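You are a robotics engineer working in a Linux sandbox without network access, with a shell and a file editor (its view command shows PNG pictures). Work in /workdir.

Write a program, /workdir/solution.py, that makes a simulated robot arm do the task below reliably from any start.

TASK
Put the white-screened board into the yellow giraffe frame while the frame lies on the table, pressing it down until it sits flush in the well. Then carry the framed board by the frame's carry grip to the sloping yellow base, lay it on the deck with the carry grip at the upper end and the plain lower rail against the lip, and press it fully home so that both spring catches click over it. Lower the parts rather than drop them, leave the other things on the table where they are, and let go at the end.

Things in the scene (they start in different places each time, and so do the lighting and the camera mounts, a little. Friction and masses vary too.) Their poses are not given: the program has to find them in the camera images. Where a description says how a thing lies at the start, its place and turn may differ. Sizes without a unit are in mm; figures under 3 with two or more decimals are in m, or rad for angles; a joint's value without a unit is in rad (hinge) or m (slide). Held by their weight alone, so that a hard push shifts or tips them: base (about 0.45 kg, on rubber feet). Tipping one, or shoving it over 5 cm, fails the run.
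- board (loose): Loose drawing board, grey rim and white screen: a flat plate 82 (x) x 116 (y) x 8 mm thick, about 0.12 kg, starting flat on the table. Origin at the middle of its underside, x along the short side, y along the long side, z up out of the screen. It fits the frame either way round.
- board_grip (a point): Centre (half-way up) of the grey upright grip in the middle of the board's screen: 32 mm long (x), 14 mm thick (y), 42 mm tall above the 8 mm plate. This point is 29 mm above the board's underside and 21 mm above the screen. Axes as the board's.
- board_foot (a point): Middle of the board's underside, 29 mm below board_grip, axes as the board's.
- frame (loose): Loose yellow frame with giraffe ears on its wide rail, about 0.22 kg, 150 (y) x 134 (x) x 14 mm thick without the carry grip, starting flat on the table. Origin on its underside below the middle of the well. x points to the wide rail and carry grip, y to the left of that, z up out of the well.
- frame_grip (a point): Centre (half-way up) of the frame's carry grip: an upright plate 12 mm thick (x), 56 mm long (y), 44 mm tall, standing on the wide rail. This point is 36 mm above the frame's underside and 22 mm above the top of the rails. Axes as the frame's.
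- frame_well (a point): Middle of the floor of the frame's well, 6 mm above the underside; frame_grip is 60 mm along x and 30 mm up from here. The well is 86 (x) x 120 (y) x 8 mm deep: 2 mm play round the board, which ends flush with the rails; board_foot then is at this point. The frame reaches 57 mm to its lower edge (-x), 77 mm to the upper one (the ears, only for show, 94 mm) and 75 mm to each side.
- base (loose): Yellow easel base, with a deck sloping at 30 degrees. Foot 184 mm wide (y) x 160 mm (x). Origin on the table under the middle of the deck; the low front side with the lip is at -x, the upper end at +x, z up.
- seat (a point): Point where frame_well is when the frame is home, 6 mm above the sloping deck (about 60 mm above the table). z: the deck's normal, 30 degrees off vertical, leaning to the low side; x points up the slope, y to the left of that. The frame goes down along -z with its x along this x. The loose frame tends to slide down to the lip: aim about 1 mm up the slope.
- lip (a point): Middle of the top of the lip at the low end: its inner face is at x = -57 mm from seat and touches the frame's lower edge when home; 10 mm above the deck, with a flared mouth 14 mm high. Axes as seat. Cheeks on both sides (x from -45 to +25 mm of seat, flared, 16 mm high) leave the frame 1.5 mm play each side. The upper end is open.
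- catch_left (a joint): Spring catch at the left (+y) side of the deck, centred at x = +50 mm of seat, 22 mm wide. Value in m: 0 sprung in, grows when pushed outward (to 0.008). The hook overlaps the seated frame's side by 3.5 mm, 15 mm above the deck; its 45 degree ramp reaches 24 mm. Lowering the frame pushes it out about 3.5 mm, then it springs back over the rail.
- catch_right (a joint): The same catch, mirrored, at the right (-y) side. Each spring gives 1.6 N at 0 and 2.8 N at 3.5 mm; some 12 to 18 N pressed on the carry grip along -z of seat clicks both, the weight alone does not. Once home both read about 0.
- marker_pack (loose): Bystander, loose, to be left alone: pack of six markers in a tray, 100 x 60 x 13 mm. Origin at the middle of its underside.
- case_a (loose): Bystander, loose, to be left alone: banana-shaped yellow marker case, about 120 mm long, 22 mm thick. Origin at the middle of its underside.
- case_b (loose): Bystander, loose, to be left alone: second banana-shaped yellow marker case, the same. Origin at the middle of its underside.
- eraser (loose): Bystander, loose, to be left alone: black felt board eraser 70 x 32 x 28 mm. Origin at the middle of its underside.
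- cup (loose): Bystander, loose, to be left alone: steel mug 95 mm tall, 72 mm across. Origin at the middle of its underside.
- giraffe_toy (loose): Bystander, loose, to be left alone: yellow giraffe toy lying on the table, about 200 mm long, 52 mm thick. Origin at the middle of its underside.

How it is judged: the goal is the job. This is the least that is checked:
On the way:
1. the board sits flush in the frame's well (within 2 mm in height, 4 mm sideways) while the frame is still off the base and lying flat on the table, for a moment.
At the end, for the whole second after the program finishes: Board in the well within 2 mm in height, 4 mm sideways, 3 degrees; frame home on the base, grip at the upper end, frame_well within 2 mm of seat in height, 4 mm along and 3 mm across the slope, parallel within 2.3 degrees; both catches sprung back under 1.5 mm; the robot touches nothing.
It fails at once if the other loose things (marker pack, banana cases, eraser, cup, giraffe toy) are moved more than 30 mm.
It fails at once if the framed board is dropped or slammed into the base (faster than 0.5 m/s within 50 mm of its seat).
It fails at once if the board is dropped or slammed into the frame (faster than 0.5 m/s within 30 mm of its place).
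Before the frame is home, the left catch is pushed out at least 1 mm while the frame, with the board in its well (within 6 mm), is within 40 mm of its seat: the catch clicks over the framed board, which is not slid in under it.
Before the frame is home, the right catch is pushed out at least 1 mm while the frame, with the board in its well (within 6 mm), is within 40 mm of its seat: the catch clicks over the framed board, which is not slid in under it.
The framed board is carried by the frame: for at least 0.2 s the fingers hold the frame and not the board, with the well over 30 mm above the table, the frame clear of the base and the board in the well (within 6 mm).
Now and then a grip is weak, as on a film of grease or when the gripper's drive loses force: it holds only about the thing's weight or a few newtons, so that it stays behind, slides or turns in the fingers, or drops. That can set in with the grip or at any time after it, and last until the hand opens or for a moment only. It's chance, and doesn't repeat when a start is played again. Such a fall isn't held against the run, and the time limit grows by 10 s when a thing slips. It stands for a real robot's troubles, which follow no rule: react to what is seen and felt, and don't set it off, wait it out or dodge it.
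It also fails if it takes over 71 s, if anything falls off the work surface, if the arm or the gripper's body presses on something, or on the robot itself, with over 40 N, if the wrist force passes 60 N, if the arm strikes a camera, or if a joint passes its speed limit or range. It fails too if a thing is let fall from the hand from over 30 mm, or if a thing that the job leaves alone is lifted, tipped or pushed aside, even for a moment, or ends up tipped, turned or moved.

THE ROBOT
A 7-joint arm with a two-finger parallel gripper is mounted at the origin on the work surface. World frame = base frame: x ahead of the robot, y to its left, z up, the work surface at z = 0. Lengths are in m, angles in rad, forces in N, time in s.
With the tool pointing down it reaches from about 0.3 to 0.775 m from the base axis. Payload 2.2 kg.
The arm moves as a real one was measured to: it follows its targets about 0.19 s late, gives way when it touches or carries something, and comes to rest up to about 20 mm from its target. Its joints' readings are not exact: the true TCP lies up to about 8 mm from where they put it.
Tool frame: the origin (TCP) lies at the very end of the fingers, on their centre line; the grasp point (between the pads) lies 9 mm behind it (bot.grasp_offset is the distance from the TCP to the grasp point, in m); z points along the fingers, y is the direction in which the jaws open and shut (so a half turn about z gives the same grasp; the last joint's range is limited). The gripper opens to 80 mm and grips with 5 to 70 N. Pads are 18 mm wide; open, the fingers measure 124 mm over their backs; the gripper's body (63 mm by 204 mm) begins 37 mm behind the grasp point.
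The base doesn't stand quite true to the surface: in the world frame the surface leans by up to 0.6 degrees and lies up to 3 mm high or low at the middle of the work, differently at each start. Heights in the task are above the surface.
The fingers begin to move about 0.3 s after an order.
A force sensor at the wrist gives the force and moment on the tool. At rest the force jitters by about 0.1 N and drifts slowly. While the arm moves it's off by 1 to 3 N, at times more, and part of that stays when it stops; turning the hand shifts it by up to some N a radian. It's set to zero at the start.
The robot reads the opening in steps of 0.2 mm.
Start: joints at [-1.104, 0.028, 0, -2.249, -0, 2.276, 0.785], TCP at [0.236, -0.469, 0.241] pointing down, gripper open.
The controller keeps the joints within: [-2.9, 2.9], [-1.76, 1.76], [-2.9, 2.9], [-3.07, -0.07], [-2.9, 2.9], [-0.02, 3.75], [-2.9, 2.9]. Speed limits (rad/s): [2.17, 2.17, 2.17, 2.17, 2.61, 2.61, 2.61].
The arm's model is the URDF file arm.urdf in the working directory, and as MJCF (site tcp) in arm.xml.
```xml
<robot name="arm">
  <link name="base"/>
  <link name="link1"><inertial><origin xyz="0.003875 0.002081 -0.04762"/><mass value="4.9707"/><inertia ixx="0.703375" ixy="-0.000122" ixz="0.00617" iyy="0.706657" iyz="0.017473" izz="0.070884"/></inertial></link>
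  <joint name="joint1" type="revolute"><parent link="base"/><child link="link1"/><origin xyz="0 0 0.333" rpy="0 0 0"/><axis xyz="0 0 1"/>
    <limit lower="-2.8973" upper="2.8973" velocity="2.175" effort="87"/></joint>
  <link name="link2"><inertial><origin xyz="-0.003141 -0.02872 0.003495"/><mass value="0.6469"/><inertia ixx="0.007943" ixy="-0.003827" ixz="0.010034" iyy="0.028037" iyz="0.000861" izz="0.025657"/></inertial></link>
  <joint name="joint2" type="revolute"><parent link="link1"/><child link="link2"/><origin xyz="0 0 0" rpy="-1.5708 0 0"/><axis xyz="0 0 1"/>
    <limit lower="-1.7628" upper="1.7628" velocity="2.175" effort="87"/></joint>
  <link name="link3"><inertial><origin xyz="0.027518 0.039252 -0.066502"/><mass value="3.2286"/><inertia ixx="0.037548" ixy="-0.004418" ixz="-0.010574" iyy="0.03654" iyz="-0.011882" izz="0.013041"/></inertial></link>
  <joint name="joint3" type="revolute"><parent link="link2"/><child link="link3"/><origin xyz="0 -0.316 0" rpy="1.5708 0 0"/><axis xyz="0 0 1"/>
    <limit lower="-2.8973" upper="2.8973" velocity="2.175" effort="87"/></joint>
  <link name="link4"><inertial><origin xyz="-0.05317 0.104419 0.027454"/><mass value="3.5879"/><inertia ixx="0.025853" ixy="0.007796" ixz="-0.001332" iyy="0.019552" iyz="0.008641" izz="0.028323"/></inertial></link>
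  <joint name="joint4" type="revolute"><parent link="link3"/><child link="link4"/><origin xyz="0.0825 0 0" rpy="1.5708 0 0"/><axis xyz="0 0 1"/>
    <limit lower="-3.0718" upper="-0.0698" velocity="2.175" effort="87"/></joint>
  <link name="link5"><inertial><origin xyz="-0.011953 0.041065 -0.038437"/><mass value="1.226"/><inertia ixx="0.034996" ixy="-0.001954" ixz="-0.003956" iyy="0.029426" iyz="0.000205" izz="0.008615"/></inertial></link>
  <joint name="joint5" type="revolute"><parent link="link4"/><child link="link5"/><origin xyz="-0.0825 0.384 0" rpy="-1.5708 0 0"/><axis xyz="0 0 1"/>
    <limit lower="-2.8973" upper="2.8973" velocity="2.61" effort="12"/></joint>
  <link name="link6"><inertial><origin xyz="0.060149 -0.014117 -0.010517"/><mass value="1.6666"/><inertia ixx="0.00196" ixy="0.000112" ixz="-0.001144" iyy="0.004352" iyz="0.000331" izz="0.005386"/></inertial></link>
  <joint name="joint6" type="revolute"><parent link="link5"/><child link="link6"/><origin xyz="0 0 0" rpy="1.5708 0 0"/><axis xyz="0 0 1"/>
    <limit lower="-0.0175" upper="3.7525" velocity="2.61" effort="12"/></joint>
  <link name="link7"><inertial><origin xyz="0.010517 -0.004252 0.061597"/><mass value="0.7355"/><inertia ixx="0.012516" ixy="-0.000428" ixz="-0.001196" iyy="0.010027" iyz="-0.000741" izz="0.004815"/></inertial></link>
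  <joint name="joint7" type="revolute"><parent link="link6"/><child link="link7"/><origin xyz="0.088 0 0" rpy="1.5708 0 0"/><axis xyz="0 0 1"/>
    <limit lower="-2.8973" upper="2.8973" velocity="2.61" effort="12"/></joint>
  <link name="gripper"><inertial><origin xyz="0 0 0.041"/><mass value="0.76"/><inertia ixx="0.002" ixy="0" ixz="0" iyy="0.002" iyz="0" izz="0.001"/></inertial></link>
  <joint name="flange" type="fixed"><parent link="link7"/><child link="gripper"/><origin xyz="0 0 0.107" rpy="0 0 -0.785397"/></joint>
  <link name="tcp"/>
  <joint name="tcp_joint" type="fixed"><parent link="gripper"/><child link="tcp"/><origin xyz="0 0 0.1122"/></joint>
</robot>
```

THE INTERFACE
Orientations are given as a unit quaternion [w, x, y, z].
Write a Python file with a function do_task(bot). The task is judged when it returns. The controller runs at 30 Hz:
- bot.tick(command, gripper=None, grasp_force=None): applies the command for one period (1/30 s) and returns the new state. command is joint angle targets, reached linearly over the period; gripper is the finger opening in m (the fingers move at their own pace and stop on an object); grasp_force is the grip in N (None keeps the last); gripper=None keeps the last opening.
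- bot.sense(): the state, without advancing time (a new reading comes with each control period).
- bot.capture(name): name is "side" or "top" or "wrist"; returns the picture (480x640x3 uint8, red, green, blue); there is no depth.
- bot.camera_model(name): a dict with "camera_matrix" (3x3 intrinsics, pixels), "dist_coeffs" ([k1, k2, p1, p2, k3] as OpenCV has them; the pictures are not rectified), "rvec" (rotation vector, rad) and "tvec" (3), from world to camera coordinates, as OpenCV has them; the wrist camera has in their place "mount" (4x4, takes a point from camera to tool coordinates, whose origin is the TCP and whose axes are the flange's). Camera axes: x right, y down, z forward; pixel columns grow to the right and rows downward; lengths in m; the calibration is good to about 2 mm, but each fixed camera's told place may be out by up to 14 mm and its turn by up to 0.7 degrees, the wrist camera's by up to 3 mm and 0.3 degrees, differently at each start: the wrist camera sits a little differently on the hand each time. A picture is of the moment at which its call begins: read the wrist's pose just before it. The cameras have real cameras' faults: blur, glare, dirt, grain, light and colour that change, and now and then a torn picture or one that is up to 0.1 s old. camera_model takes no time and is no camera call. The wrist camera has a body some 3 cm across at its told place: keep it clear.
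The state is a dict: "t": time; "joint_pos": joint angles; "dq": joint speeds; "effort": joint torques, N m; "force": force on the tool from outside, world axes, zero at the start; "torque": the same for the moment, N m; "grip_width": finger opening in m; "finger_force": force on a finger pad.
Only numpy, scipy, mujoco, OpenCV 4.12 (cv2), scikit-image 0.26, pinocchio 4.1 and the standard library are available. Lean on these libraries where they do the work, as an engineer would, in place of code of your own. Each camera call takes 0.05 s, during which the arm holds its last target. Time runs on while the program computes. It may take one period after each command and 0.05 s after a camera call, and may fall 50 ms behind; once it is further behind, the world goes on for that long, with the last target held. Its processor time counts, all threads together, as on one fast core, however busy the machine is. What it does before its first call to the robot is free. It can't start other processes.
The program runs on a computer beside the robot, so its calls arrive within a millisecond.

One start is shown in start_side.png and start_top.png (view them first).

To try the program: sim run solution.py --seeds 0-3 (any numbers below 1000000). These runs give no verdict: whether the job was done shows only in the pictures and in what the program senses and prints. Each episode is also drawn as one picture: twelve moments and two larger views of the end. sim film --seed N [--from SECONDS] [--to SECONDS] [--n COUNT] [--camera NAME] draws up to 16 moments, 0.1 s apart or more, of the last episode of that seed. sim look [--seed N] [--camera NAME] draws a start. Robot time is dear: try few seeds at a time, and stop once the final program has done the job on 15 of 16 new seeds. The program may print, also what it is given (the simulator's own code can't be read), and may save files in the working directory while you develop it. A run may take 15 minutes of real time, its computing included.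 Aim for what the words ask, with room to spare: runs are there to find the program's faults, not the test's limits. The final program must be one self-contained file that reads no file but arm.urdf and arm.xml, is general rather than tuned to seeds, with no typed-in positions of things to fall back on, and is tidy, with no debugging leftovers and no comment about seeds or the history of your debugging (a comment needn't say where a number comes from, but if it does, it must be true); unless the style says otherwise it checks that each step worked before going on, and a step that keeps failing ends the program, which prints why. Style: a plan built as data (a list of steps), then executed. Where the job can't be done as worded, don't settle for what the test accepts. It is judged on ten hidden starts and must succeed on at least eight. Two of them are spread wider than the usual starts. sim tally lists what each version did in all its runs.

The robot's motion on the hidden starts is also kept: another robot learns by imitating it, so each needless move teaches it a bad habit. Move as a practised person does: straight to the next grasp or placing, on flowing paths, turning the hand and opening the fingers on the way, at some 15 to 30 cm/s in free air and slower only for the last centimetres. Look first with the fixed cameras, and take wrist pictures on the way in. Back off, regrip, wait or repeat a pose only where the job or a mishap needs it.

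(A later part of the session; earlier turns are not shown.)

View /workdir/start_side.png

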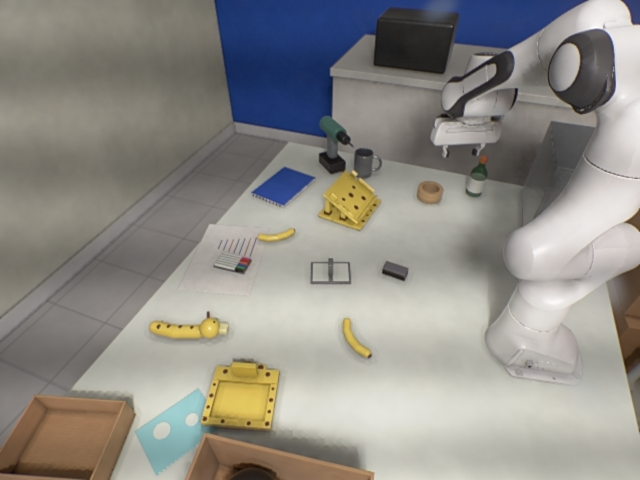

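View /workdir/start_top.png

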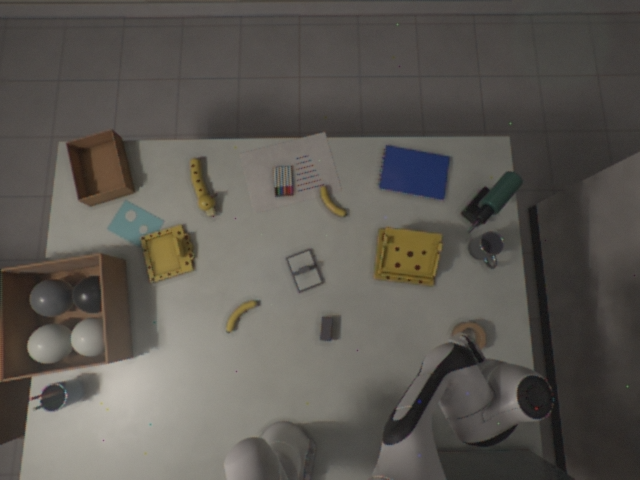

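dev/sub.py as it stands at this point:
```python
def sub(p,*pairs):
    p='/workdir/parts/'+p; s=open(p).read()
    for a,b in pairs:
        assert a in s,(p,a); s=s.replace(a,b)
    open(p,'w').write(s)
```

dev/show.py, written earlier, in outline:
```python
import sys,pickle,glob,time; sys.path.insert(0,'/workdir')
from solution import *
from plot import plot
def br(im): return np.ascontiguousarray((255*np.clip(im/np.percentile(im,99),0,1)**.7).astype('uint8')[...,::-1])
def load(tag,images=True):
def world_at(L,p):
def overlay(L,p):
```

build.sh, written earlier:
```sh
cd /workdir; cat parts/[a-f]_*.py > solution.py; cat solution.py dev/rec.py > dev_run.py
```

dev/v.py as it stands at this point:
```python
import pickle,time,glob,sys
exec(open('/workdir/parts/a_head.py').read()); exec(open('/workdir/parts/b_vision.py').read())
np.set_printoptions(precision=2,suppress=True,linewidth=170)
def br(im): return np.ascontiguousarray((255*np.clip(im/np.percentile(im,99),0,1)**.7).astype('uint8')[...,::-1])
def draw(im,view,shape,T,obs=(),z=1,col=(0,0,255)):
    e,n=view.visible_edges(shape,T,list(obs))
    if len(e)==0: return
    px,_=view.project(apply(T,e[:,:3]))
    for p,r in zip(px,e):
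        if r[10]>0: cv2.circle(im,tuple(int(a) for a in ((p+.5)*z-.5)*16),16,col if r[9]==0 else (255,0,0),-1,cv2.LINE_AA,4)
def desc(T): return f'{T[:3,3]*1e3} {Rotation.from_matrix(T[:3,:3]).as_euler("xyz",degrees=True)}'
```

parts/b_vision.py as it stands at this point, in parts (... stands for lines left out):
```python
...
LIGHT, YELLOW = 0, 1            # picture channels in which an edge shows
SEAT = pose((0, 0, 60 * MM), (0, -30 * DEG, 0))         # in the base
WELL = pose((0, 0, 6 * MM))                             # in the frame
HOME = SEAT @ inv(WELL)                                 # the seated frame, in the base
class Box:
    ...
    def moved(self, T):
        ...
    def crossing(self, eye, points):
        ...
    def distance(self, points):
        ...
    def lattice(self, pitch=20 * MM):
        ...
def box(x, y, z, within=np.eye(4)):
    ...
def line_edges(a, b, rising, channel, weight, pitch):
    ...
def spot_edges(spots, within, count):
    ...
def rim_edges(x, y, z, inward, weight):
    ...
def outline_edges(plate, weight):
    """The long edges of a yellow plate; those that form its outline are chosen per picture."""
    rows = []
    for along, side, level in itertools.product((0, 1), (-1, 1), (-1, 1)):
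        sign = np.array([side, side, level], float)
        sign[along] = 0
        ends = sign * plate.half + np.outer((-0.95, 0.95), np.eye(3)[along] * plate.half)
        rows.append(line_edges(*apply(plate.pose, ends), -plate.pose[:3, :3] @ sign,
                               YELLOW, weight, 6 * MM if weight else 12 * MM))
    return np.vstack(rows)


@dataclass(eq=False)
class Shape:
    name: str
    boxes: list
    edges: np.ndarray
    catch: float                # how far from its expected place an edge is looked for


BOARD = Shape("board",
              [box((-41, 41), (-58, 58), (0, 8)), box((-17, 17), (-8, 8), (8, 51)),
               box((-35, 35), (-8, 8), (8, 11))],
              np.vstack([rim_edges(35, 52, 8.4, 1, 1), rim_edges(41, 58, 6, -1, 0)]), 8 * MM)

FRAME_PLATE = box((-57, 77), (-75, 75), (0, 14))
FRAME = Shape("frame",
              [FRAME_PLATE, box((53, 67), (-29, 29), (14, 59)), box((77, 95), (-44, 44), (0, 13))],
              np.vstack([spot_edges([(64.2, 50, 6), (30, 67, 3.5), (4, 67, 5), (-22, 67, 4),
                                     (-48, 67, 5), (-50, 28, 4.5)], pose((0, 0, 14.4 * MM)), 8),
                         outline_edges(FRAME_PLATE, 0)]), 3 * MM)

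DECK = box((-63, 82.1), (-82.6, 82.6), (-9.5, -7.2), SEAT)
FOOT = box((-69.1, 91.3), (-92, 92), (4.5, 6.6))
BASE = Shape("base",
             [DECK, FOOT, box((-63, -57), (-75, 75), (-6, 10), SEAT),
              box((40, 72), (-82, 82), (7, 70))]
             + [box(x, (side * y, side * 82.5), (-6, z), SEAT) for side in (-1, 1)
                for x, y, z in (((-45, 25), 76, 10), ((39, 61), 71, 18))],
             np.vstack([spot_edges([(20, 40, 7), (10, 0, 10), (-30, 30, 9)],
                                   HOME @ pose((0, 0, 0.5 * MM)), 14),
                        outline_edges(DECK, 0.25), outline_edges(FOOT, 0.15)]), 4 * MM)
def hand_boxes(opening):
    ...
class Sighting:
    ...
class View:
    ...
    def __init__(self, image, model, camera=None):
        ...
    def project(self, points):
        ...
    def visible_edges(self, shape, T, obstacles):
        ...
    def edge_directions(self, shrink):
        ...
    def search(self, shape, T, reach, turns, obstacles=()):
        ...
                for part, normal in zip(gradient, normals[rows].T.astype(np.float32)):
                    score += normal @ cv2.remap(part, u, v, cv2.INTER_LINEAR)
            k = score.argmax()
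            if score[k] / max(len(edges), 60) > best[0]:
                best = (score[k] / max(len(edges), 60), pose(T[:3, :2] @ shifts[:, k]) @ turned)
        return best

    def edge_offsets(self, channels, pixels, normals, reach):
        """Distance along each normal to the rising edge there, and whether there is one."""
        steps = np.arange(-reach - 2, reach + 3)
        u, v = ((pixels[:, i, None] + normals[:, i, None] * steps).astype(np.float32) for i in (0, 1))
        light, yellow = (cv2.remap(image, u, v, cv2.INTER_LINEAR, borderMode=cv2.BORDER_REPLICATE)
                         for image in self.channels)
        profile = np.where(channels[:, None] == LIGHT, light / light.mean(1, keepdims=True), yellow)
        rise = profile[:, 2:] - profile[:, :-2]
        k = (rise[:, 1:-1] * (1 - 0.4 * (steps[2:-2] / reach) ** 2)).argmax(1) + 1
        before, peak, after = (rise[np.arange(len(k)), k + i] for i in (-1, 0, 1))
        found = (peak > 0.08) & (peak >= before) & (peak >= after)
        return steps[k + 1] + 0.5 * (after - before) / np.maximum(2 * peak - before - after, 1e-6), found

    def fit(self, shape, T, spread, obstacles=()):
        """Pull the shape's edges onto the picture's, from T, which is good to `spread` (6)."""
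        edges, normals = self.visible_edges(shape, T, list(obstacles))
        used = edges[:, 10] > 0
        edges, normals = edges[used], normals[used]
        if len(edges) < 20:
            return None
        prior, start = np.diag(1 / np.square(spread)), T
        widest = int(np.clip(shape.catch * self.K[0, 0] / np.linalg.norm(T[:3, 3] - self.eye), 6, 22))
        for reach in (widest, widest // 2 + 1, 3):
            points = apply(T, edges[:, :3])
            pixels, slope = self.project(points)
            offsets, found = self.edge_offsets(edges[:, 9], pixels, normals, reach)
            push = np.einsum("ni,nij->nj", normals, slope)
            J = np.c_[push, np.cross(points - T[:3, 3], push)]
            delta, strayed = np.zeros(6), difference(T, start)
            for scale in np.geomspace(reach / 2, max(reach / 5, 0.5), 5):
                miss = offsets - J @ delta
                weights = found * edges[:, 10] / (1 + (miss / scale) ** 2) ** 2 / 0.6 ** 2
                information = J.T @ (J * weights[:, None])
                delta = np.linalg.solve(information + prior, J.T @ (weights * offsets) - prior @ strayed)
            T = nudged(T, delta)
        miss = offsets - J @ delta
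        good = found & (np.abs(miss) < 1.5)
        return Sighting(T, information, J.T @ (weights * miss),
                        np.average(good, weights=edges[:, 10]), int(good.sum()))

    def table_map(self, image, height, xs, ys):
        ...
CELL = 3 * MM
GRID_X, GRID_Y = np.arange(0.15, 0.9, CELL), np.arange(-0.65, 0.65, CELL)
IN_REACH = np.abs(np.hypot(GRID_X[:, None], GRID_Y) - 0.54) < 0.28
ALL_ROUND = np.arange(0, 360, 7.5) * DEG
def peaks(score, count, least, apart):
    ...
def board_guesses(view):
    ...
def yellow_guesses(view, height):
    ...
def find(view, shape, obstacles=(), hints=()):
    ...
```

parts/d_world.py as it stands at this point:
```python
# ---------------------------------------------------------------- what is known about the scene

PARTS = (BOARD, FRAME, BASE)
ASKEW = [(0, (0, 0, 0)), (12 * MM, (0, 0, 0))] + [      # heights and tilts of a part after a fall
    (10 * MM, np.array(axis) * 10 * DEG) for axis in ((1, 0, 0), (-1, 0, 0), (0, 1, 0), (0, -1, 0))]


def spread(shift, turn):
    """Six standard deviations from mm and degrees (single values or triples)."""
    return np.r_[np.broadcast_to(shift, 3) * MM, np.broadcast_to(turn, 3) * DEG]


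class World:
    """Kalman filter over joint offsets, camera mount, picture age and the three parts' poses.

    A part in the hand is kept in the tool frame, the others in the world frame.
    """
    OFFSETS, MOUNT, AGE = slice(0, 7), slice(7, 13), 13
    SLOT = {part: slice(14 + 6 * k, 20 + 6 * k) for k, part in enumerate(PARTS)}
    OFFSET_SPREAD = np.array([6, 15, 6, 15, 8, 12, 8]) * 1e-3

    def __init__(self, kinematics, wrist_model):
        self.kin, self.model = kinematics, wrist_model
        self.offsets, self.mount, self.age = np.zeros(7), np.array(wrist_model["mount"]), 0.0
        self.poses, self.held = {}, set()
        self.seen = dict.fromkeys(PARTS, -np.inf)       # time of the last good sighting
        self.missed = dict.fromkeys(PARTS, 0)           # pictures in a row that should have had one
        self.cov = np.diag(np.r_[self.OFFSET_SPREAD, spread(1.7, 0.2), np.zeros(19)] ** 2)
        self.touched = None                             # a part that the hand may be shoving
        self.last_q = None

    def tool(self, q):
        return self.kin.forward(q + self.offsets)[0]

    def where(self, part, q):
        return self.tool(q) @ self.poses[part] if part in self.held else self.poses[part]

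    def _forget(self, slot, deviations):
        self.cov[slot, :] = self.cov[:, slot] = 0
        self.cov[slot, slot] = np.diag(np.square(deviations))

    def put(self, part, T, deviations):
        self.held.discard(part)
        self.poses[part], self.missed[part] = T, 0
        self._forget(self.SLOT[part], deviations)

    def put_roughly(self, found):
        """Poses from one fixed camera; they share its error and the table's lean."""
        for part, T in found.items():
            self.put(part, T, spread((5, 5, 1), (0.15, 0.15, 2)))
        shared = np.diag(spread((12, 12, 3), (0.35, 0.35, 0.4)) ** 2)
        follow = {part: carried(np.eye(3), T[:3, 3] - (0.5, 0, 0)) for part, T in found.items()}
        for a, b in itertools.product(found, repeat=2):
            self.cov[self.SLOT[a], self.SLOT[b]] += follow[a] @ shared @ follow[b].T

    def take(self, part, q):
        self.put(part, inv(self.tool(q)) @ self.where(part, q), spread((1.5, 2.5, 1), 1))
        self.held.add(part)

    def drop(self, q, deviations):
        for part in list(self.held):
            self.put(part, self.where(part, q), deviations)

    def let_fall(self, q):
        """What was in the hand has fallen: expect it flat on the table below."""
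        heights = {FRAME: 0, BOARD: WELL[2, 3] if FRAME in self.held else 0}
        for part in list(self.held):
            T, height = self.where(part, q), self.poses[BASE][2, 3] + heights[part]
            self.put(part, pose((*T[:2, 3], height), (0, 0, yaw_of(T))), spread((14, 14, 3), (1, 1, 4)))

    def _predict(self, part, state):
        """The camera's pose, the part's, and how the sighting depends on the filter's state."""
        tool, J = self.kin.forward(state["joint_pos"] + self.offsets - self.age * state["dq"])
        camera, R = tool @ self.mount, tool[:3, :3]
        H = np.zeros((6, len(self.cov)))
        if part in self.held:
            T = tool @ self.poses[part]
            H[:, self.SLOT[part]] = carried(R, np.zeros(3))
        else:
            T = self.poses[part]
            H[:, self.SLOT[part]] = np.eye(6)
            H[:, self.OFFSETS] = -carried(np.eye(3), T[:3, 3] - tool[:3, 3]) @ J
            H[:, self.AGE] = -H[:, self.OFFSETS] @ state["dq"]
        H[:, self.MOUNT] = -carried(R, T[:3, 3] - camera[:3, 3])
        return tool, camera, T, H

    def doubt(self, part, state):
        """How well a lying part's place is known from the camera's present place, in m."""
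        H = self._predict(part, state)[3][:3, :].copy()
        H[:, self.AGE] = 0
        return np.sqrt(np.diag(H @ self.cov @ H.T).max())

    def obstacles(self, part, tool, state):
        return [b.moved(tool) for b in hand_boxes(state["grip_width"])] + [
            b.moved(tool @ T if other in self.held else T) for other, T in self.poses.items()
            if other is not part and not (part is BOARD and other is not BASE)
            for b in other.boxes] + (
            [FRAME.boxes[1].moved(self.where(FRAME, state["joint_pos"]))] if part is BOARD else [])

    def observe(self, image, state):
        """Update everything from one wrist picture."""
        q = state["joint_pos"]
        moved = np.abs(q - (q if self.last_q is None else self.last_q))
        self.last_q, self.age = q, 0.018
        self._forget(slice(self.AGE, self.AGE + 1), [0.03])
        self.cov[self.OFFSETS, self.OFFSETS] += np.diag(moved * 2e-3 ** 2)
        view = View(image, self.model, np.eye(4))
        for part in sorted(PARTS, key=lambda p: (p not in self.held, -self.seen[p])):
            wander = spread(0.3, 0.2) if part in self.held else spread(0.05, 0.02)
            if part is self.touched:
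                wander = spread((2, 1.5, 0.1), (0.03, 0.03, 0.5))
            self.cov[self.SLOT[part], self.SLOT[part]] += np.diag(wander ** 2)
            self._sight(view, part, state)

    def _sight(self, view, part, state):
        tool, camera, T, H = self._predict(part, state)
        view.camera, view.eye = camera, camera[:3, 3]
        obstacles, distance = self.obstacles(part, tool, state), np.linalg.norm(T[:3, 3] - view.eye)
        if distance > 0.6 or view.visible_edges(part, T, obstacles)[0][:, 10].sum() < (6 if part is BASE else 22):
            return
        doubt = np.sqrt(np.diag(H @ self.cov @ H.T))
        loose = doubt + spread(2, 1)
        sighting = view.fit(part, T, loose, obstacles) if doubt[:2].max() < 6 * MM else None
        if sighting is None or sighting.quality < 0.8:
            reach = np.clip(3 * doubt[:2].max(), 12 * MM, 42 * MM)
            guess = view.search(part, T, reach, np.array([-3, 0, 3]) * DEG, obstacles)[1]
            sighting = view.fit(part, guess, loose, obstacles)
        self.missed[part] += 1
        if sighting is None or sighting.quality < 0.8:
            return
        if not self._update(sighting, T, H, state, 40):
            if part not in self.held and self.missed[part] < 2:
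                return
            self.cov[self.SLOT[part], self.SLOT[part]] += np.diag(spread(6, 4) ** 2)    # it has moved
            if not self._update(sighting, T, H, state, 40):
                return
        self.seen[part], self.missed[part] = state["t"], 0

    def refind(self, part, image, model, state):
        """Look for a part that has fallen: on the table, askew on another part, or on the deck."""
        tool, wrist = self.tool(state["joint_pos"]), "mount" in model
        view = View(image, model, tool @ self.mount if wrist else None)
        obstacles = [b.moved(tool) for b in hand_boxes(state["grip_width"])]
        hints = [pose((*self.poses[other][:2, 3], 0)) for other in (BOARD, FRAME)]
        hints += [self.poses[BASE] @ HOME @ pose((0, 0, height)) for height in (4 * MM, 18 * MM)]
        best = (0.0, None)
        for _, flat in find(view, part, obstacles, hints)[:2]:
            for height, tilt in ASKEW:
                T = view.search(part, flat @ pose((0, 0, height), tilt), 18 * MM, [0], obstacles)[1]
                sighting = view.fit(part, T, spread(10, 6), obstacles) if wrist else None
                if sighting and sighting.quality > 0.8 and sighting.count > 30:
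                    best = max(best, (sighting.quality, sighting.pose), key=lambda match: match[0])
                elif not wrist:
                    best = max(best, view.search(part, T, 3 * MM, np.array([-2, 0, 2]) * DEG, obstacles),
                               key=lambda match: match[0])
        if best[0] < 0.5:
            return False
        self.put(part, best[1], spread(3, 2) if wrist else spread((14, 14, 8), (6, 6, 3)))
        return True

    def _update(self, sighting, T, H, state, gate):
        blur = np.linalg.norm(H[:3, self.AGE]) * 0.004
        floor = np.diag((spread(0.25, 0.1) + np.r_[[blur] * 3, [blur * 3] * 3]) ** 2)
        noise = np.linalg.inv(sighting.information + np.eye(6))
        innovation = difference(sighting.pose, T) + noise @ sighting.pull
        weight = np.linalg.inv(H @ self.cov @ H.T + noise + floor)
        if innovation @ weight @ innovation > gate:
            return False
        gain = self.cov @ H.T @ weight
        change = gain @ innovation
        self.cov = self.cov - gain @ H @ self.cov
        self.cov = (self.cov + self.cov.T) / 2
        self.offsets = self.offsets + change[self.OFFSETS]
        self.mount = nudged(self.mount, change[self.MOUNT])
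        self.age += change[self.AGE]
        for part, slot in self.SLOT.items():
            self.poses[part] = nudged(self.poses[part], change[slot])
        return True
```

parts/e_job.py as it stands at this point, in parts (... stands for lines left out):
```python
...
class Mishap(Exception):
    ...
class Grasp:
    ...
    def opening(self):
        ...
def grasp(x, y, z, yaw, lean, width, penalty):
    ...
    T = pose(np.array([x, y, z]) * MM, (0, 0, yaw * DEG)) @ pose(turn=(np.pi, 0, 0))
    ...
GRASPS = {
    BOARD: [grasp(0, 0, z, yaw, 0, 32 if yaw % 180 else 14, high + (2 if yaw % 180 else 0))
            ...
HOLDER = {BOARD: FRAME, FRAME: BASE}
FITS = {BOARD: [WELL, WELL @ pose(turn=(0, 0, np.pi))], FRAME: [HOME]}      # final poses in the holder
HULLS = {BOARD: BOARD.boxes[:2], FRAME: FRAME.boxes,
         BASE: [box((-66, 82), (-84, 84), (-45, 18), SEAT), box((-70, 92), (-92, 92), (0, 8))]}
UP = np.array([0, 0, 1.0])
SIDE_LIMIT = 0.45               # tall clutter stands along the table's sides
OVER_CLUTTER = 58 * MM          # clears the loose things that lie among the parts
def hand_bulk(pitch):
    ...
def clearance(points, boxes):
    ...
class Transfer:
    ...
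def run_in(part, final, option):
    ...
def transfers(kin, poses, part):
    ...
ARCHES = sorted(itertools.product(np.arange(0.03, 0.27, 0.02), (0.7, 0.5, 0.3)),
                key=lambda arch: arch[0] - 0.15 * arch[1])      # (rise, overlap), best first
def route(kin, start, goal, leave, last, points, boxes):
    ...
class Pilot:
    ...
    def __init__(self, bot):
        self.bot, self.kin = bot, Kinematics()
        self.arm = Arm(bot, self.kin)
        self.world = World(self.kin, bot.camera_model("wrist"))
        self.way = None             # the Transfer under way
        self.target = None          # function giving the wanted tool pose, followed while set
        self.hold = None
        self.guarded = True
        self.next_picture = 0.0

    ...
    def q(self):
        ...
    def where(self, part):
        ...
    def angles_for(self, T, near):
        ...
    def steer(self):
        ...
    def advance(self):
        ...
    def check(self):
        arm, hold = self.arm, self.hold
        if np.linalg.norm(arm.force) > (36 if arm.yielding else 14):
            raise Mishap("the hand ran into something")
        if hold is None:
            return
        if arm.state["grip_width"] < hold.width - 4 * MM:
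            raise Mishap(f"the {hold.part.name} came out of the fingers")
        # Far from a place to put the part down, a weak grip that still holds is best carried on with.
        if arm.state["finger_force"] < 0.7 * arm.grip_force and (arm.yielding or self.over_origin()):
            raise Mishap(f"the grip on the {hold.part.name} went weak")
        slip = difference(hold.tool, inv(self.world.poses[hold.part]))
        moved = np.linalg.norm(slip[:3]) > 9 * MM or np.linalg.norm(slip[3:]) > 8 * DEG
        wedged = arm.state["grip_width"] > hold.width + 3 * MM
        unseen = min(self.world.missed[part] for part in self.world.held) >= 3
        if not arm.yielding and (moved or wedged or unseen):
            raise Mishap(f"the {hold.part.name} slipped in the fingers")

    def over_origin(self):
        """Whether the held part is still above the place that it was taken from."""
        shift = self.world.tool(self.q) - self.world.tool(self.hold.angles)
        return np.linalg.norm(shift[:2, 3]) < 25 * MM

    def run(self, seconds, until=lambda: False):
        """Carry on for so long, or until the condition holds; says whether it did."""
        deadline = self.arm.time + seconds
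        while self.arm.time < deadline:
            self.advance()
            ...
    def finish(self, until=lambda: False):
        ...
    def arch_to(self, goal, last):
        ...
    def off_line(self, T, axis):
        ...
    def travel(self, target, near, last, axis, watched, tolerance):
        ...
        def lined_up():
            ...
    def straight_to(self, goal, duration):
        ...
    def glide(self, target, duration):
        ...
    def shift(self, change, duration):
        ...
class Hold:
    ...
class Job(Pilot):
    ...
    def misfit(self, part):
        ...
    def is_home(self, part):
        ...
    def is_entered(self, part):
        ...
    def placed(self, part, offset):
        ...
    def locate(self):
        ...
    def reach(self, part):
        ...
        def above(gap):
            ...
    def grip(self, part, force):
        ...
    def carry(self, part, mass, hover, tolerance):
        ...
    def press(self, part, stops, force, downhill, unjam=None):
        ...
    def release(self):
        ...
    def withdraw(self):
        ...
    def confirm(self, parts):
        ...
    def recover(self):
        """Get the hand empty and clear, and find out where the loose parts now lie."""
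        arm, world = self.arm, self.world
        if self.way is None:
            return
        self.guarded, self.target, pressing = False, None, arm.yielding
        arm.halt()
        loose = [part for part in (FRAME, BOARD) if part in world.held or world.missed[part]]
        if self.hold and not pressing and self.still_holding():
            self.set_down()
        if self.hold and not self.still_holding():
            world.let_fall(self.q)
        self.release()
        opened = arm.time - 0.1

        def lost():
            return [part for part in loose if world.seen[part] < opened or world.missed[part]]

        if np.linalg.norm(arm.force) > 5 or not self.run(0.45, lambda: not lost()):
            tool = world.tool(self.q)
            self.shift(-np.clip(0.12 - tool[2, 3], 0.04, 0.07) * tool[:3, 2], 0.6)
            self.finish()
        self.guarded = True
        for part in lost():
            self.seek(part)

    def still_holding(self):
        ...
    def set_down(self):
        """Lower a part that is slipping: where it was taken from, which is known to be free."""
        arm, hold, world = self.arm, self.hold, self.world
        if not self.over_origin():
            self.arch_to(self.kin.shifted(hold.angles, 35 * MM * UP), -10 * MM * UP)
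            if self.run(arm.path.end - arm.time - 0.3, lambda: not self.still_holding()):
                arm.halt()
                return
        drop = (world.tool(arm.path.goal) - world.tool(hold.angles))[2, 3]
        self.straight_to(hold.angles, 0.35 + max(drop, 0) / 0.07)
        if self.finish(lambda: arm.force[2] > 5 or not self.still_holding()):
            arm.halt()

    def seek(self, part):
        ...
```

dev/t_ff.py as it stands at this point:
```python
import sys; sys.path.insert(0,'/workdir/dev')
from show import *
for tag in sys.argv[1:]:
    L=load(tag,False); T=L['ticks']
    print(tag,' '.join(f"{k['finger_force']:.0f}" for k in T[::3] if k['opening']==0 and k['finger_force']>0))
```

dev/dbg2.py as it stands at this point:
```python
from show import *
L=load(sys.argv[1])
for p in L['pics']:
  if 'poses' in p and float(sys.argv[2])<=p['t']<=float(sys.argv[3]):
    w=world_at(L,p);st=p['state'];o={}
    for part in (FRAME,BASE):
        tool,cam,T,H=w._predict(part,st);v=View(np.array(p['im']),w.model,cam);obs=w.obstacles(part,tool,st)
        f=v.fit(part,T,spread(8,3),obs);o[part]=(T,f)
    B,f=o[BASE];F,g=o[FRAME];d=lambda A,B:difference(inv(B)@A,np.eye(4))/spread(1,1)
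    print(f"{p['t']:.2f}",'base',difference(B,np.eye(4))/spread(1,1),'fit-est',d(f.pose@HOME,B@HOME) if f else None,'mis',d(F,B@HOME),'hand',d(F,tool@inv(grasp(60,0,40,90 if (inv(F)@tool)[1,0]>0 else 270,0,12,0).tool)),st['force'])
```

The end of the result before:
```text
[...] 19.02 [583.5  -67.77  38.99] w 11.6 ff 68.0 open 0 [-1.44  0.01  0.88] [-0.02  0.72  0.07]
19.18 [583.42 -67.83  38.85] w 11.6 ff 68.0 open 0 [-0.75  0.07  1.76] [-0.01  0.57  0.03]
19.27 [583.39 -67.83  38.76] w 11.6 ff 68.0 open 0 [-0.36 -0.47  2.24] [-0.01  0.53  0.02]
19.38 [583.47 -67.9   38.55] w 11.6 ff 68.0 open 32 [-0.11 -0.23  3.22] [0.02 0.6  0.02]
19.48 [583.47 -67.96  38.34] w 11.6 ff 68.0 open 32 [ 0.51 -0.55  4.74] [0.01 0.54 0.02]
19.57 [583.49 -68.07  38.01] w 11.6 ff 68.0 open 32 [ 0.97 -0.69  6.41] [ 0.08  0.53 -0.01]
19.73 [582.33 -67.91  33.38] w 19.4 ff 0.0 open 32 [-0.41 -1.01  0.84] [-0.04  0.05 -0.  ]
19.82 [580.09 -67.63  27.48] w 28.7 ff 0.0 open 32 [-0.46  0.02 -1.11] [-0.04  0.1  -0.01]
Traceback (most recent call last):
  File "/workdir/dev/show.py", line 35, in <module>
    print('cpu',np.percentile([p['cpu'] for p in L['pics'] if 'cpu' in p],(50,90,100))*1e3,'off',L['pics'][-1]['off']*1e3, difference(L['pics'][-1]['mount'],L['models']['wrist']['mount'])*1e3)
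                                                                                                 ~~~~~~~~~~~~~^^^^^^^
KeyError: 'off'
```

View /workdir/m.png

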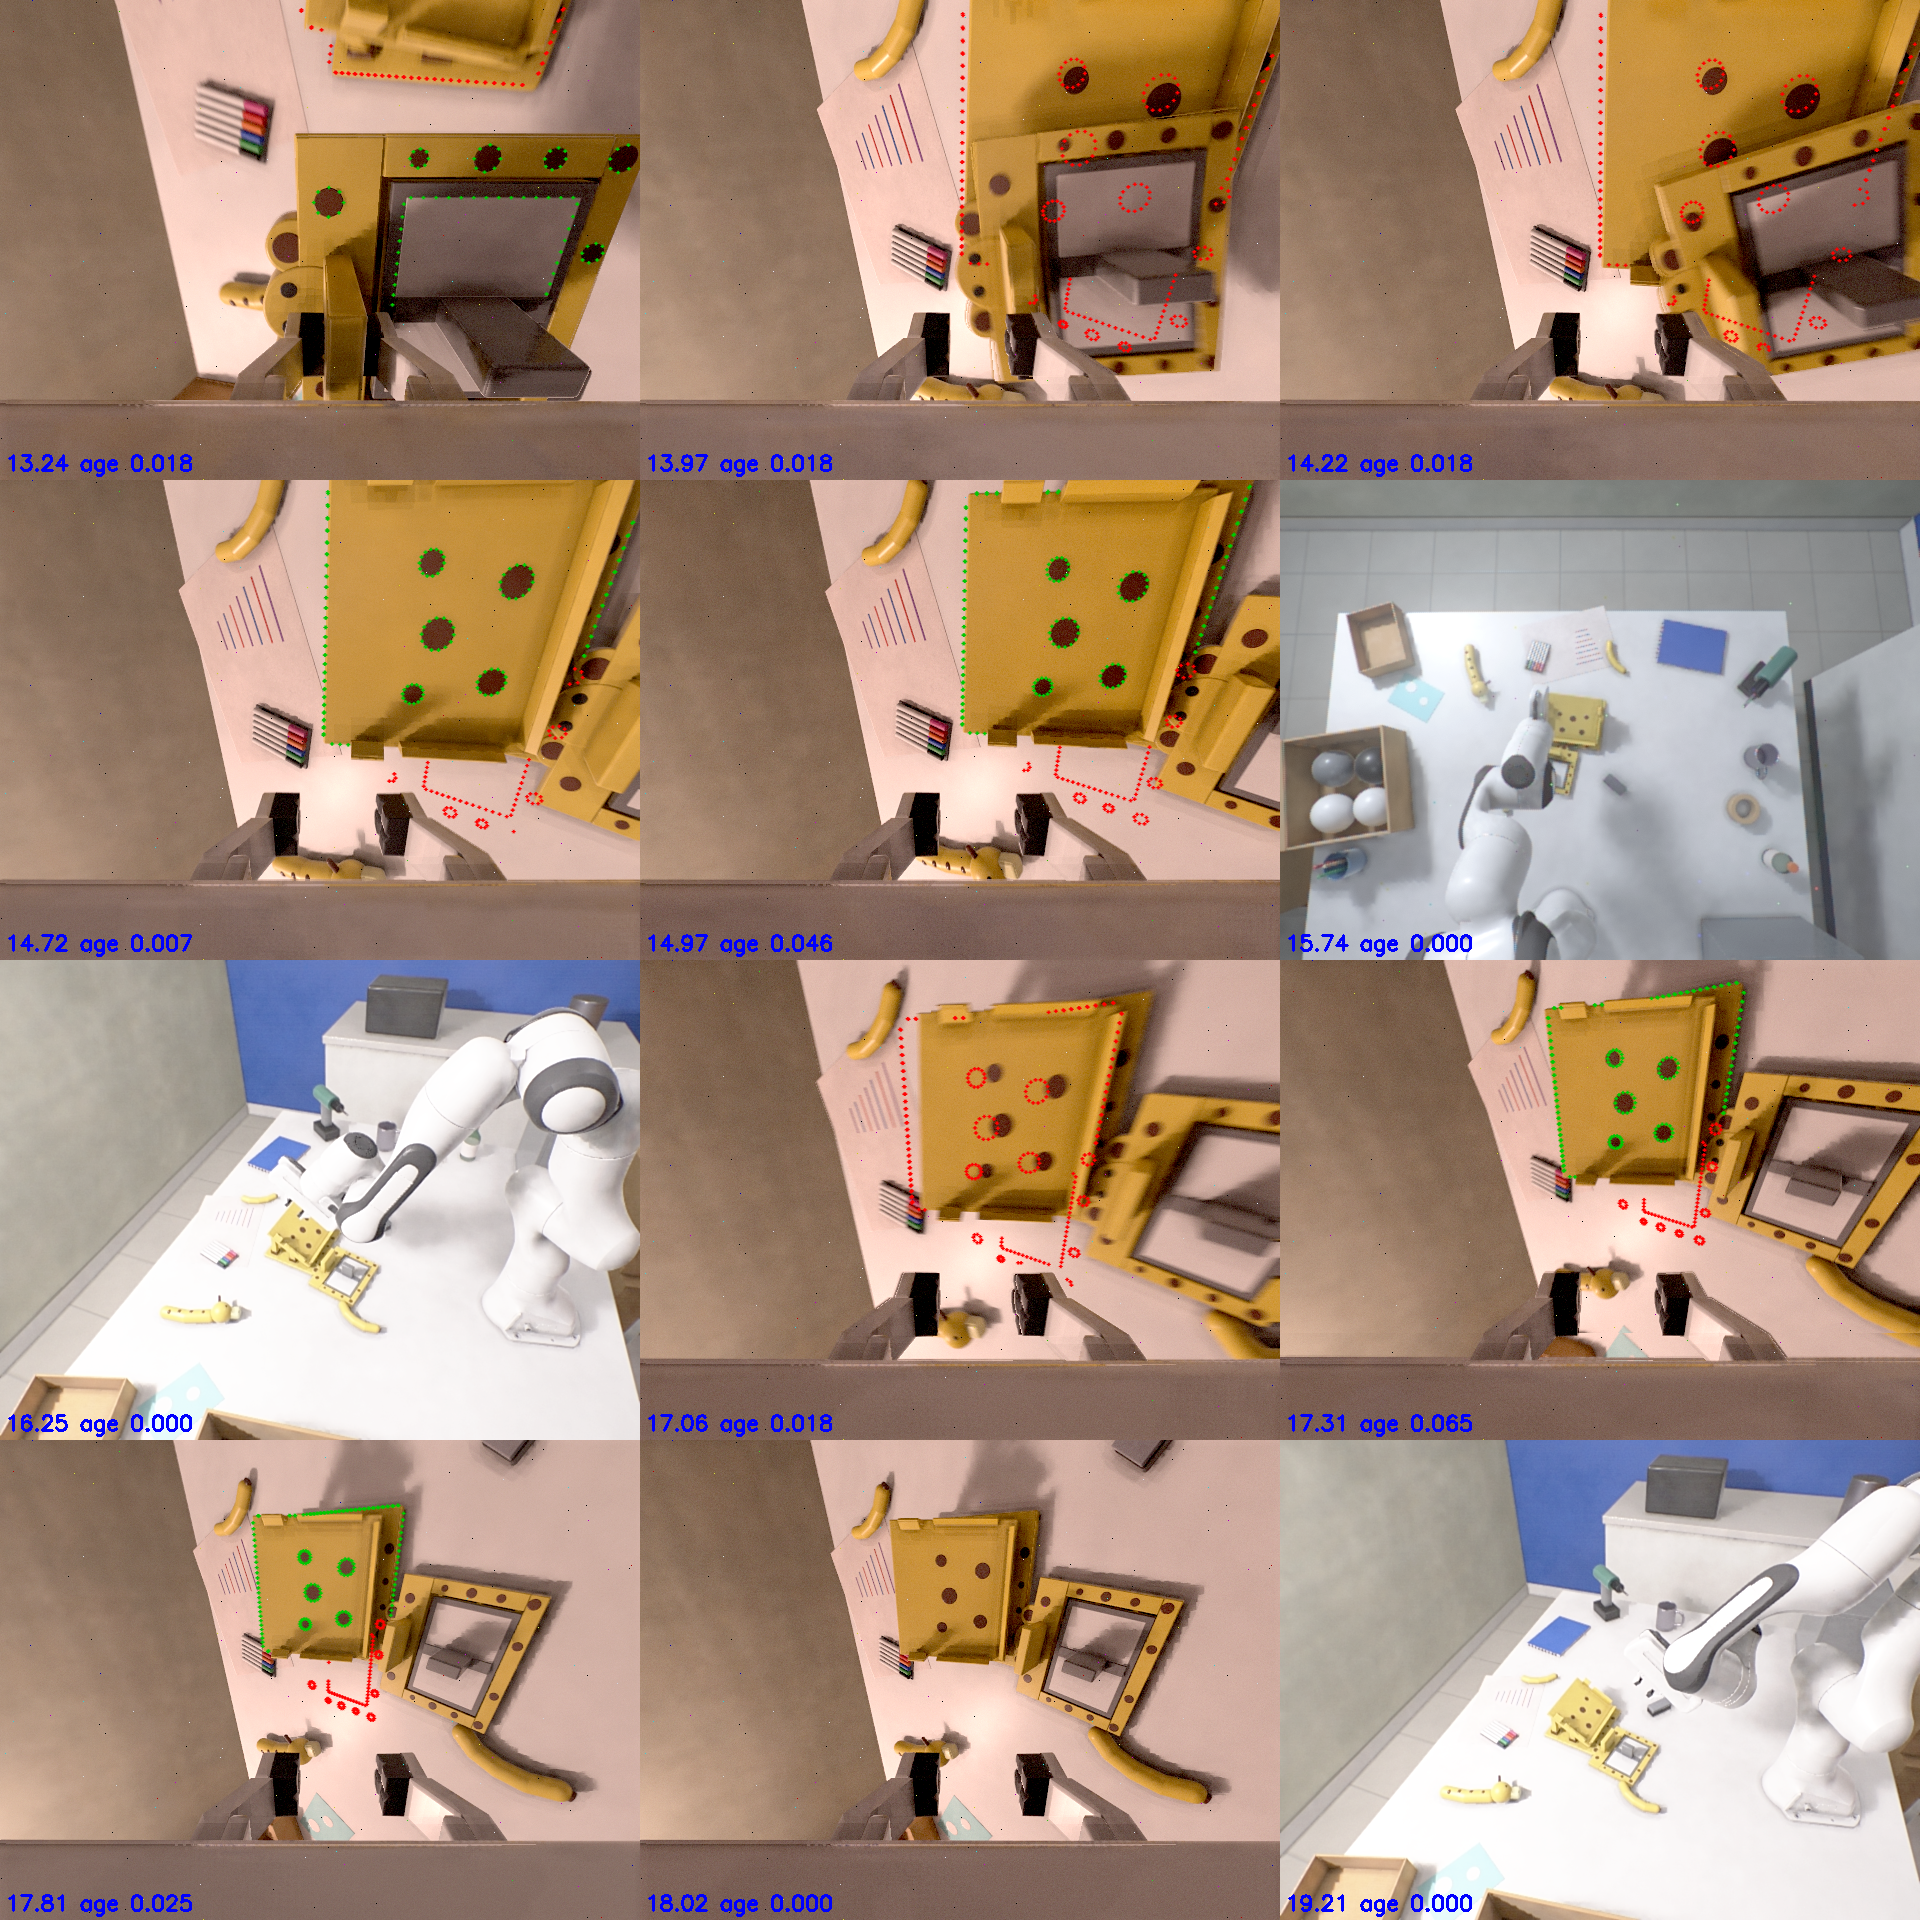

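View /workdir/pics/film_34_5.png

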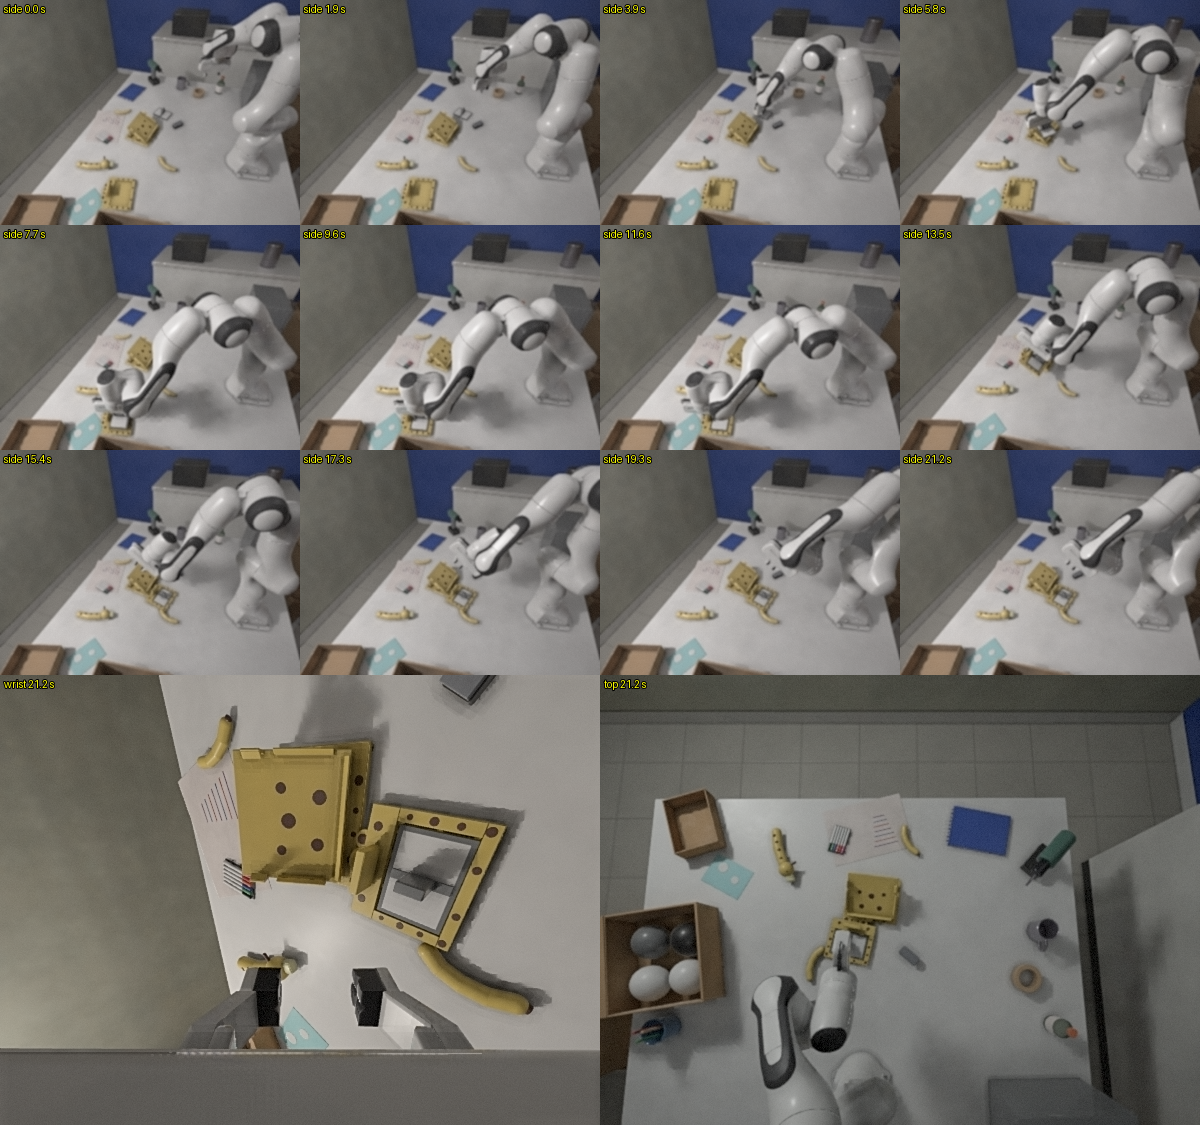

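```bash
cd /workdir && cat > /tmp/e5.py <<'E'
import sys; sys.path.insert(0,'dev')
from sub import sub
sub('b_vision.py',
('''looked for

''','''looked for
    rim: float = 0.0            # a true edge has no yellow this far outside it

'''),
('rim_edges(41, 58, 6, -1, 0)]), 8 * MM)','rim_edges(41, 58, 6, -1, 0)]),\n              catch=8 * MM, rim=3.5 * MM)'),
('outline_edges(FRAME_PLATE, 0)]), 3 * MM)','outline_edges(FRAME_PLATE, 0)]), catch=3 * MM)'),
('outline_edges(FOOT, 0.15)]), 4 * MM)','outline_edges(FOOT, 0.15)]), catch=4 * MM)'),
('''    def edge_offsets(self, channels, pixels, normals, reach):
        """Distance along each normal to the rising edge there, and whether there is one."""
        steps = np.arange(-reach - 2, reach + 3)
        u, v = ((pixels[:, i, None] + normals[:, i, None] * steps).astype(np.float32) for i in (0, 1))
        light, yellow = (cv2.remap(image, u, v, cv2.INTER_LINEAR, borderMode=cv2.BORDER_REPLICATE)
                         for image in self.channels)
        profile = np.where(channels[:, None] == LIGHT, light / light.mean(1, keepdims=True), yellow)
        rise = profile[:, 2:] - profile[:, :-2]
''','''    def edge_offsets(self, channels, pixels, normals, reach, rims):
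        """Distance along each normal to the rising edge there, and whether there is one.

        An edge with yellow `rims` pixels outside it is the gap around the board, and is passed over.
        """
        steps = np.arange(-reach - 2, reach + 3)

        def sample(channel, along):
            u, v = ((pixels[:, i, None] + normals[:, i, None] * along).astype(np.float32) for i in (0, 1))
            return cv2.remap(self.channels[channel], u, v, cv2.INTER_LINEAR, borderMode=cv2.BORDER_REPLICATE)

        light, yellow = sample(LIGHT, steps), sample(YELLOW, steps)
        profile = np.where(channels[:, None] == LIGHT, light / light.mean(1, keepdims=True), yellow)
        rise = profile[:, 2:] - profile[:, :-2]
        if rims.any():
            rise *= sample(YELLOW, steps[1:-1] - rims[:, None]) < np.median(yellow[:, -1]) + 0.25
'''),
('''            offsets, found = self.edge_offsets(edges[:, 9], pixels, normals, reach)
            push = np.einsum("ni,nij->nj", normals, slope)
''','''            push = np.einsum("ni,nij->nj", normals, slope)
            rims = shape.rim * np.einsum("ni,ni->n", push, edges[:, 6:9] @ T[:3, :3].T)
            offsets, found = self.edge_offsets(edges[:, 9], pixels, normals, reach, rims)
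'''))
sub('d_world.py',
('''        hints = [pose((*self.poses[other][:2, 3], 0)) for other in (BOARD, FRAME)]
''','''        x, y = self.poses[part][:2, 3]
        hints = [pose((x + dx, y + dy, 0)) for dx, dy in itertools.product((-0.09, 0, 0.09), repeat=2)]
        hints += [pose((*self.poses[other][:2, 3], 0)) for other in (BOARD, FRAME) if other is not part]
'''))
sub('e_job.py',
('''        # Far from a place to put the part down, a weak grip that still holds is best carried on with.
        if arm.state["finger_force"] < 0.7 * arm.grip_force and (arm.yielding or self.over_origin()):
''','''        # High in the air, a weak grip that still holds is best carried on with.
        low = arm.yielding or np.linalg.norm(self.carried_so_far()) < 35 * MM
        if low and arm.state["finger_force"] < 0.7 * arm.grip_force:
'''),
('''    def over_origin(self):
        """Whether the held part is still above the place that it was taken from."""
        shift = self.world.tool(self.q) - self.world.tool(self.hold.angles)
        return np.linalg.norm(shift[:2, 3]) < 25 * MM
''','''    def carried_so_far(self):
        """The shift of the hand since it gripped."""
        return (self.world.tool(self.q) - self.world.tool(self.hold.angles))[:3, 3]
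'''),
('if not self.over_origin():','if np.linalg.norm(self.carried_so_far()[:2]) > 25 * MM:'),
('''or not self.still_holding()):
            arm.halt()
''','''or not self.still_holding()):
            arm.halt()
        arm.yielding = True
'''),
('for part in (FRAME, BOARD) if part in world.held','for part in (BOARD, FRAME) if part in world.held'),
('''        for part in lost():
            self.seek(part)
''','''        self.seek(lost())
'''),
('''        self.way = None             #''','''        self.parked = self.arm.path.goal
        self.way = None             #'''),
)
s=open('parts/e_job.py').read(); i=s.index('    def seek(')
s=s[:i]+'''    def seek(self, parts):
        """Find parts that have fallen: from here, from higher up, or with the arm out of the way."""
        arm, world = self.arm, self.world
        higher = self.kin.shifted(arm.path.goal, max(0.25 - world.tool(self.q)[2, 3], 0) * UP)
        for angles, cameras in ((None, ["wrist"]), (higher, ["wrist", "top"]), (self.parked, ["top", "side"])):
            if parts and angles is not None:
                self.straight_to(angles, self.kin.move_time(arm.path.goal, angles))
                self.finish()
            for camera, part in itertools.product(cameras, list(parts)):
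                if part in parts:
                    arm.tick()
                    state = arm.state
                    if world.refind(part, self.bot.capture(camera), self.bot.camera_model(camera), state):
                        parts.remove(part)
        if parts:
            raise Mishap(f"the {parts[0].name} cannot be found lying upright")


'''
open('parts/e_job.py','w').write(s)
E
python /tmp/e5.py; sh dev/build.sh
cat > dev/t_replay.py <<'E'
import sys; sys.path.insert(0,'/workdir/dev')
from show import *
def restore(L,p):
    w=World(kin,L['models']['wrist']); pre=dict(p['pre'])
    for k in('poses','seen','missed'): pre[k]={N[a]:b for a,b in pre[k].items()}
    pre['held']={N[a] for a in pre['held']}; pre['touched']=None
    w.__dict__.update(pre); return w
def mis(w,q):
    T=inv(w.where(FRAME,q))@w.where(BOARD,q)
    return min((difference(inv(f)@T,np.eye(4)) for f in FITS[BOARD]),key=lambda d:abs(d[5]))/spread(1,1)
if __name__=='__main__':
  for tag,t0,t1 in(('08a7a',9.4,11.3),('08a7a',17.5,19.4),('f0751',16,19.2)):
    L=load(tag); ps=[p for p in L['pics'] if 'pre' in p and t0<p['t']<t1]; w=restore(L,ps[0])
    for p in ps:
        w.observe(np.array(p['im']),p['state']); print(tag,f"{p['t']:.2f}",mis(w,p['state']['joint_pos']),list(w.missed.values()))
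  L=load('5defc'); last=[p for p in L['pics'] if 'pre' in p][-1]
  for p in L['pics']:
    if p['t']>14 and 'pre' not in p:
        w=restore(L,last)
        for part in(BOARD,FRAME):
            t0=time.process_time(); ok=w.refind(part,np.array(p['im']),L['models'][p['name']],p['state']); print(f"{p['t']:.2f}",p['name'],part.name,ok,difference(w.poses[part],np.eye(4))/spread(1,1),round(time.process_time()-t0,2))
  print([ (round(k['t'],2),np.round(np.abs(k['dq']/kin.SPEED).max(),2)) for k in L['ticks'] if np.abs(k['dq']/kin.SPEED).max()>.72])
E
python dev/t_replay.py
```

```text
08a7a 9.46 [-0.33 -0.12 -0.2  -0.39  0.4  -0.15] [0, 0, 0]
08a7a 9.71 [-0.36 -0.12 -0.2  -0.52  0.37 -0.18] [0, 0, 0]
08a7a 9.96 [-0.41 -0.14 -0.24 -0.6   0.27 -0.19] [0, 0, 0]
08a7a 10.21 [-0.46 -0.22 -0.27 -0.49  0.28 -0.15] [0, 0, 0]
08a7a 10.46 [-0.45 -0.22 -0.28 -0.5   0.3  -0.14] [1, 0, 0]
08a7a 10.71 [-0.46 -0.25 -0.28 -0.48  0.32 -0.13] [0, 0, 0]
08a7a 10.96 [-0.46 -0.32 -0.29 -0.45  0.32 -0.09] [0, 0, 0]
08a7a 11.21 [-0.47 -0.38 -0.32 -0.42  0.32 -0.06] [0, 0, 0]
08a7a 17.58 [-0.38 -0.38 -0.17 -0.29  0.32 -0.13] [0, 0, 0]
08a7a 17.83 [-0.42 -0.36 -0.16 -0.5   0.29 -0.21] [0, 0, 0]
08a7a 18.08 [-0.48 -0.38 -0.2  -0.57  0.24 -0.24] [0, 0, 0]
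08a7a 18.33 [-0.45 -0.4  -0.19 -0.6   0.25 -0.25] [1, 0, 0]
08a7a 18.58 [-0.48 -0.45 -0.21 -0.5   0.25 -0.2 ] [0, 0, 0]
08a7a 18.83 [-0.5  -0.49 -0.2  -0.49  0.27 -0.18] [0, 0, 0]
08a7a 19.08 [-0.51 -0.57 -0.21 -0.44  0.25 -0.14] [0, 0, 0]
08a7a 19.33 [-0.52 -0.63 -0.24 -0.42  0.23 -0.11] [0, 0, 0]
f0751 16.09 [ 0.31 -0.29 -0.24  0.    0.   -0.11] [0, 0, 0]
f0751 16.34 [ 0.35 -0.3  -0.27  0.03 -0.01 -0.09] [0, 0, 0]
f0751 16.59 [-0.39 -0.07  1.15 -0.09  1.04 -0.1 ] [0, 0, 0]
f0751 16.84 [-0.38 -0.09  1.15 -0.11  1.07 -0.07] [0, 0, 0]
f0751 17.09 [-0.41 -0.09  1.19 -0.12  1.12 -0.08] [0, 0, 0]
f0751 17.34 [-0.4  -0.09  1.21 -0.14  1.13 -0.07] [0, 0, 0]
f0751 17.59 [-0.46 -0.09  1.3  -0.15  1.2  -0.08] [0, 0, 0]
f0751 17.84 [-0.55 -0.09  1.47 -0.16  1.33 -0.09] [0, 0, 0]
f0751 18.09 [-0.62 -0.1   1.6  -0.18  1.42 -0.11] [0, 0, 0]
f0751 18.34 [-0.64 -0.1   1.67 -0.19  1.46 -0.09] [0, 0, 0]
f0751 18.59 [-0.68 -0.1   1.76 -0.21  1.54 -0.09] [0, 0, 0]
f0751 18.84 [-0.75 -0.11  1.87 -0.23  1.62 -0.11] [0, 0, 0]
f0751 19.09 [-0.81 -0.13  1.83 -0.32  1.66 -0.19] [0, 0, 0]
15.16 wrist board False [546.77  58.39   3.91   0.     0.    -7.14] 1.13
15.16 wrist frame False [551.54  58.35  -2.09   0.     0.    -6.93] 1.28
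15.74 top board False [546.77  58.39   3.91   0.     0.    -7.14] 1.1
15.74 top frame False [551.54  58.35  -2.09   0.     0.    -6.93] 1.36
16.25 side board True [418.31  46.49  12.     0.     0.   166.  ] 1.29
16.25 side frame True [419.54  43.35   0.     0.     0.   -13.  ] 1.39
18.02 wrist board True [408.47  31.62  -3.43   1.43   0.63 166.23] 1.28
18.02 wrist frame True [409.54  30.49  -8.93  -0.35   0.89 -13.31] 1.48
18.62 top board True [422.35  38.14  12.     0.     0.   164.  ] 1.32
18.62 top frame True [419.54  40.35   0.     0.     0.   -13.  ] 1.45
19.21 side board True [418.31  46.49  12.     0.     0.   166.  ] 1.27
19.21 side frame True [419.54  43.35   0.     0.     0.   -13.  ] 1.39
[(16.89, np.float64(0.83)), (16.93, np.float64(0.82)), (16.96, np.float64(0.77)), (16.99, np.float64(0.72))]
```

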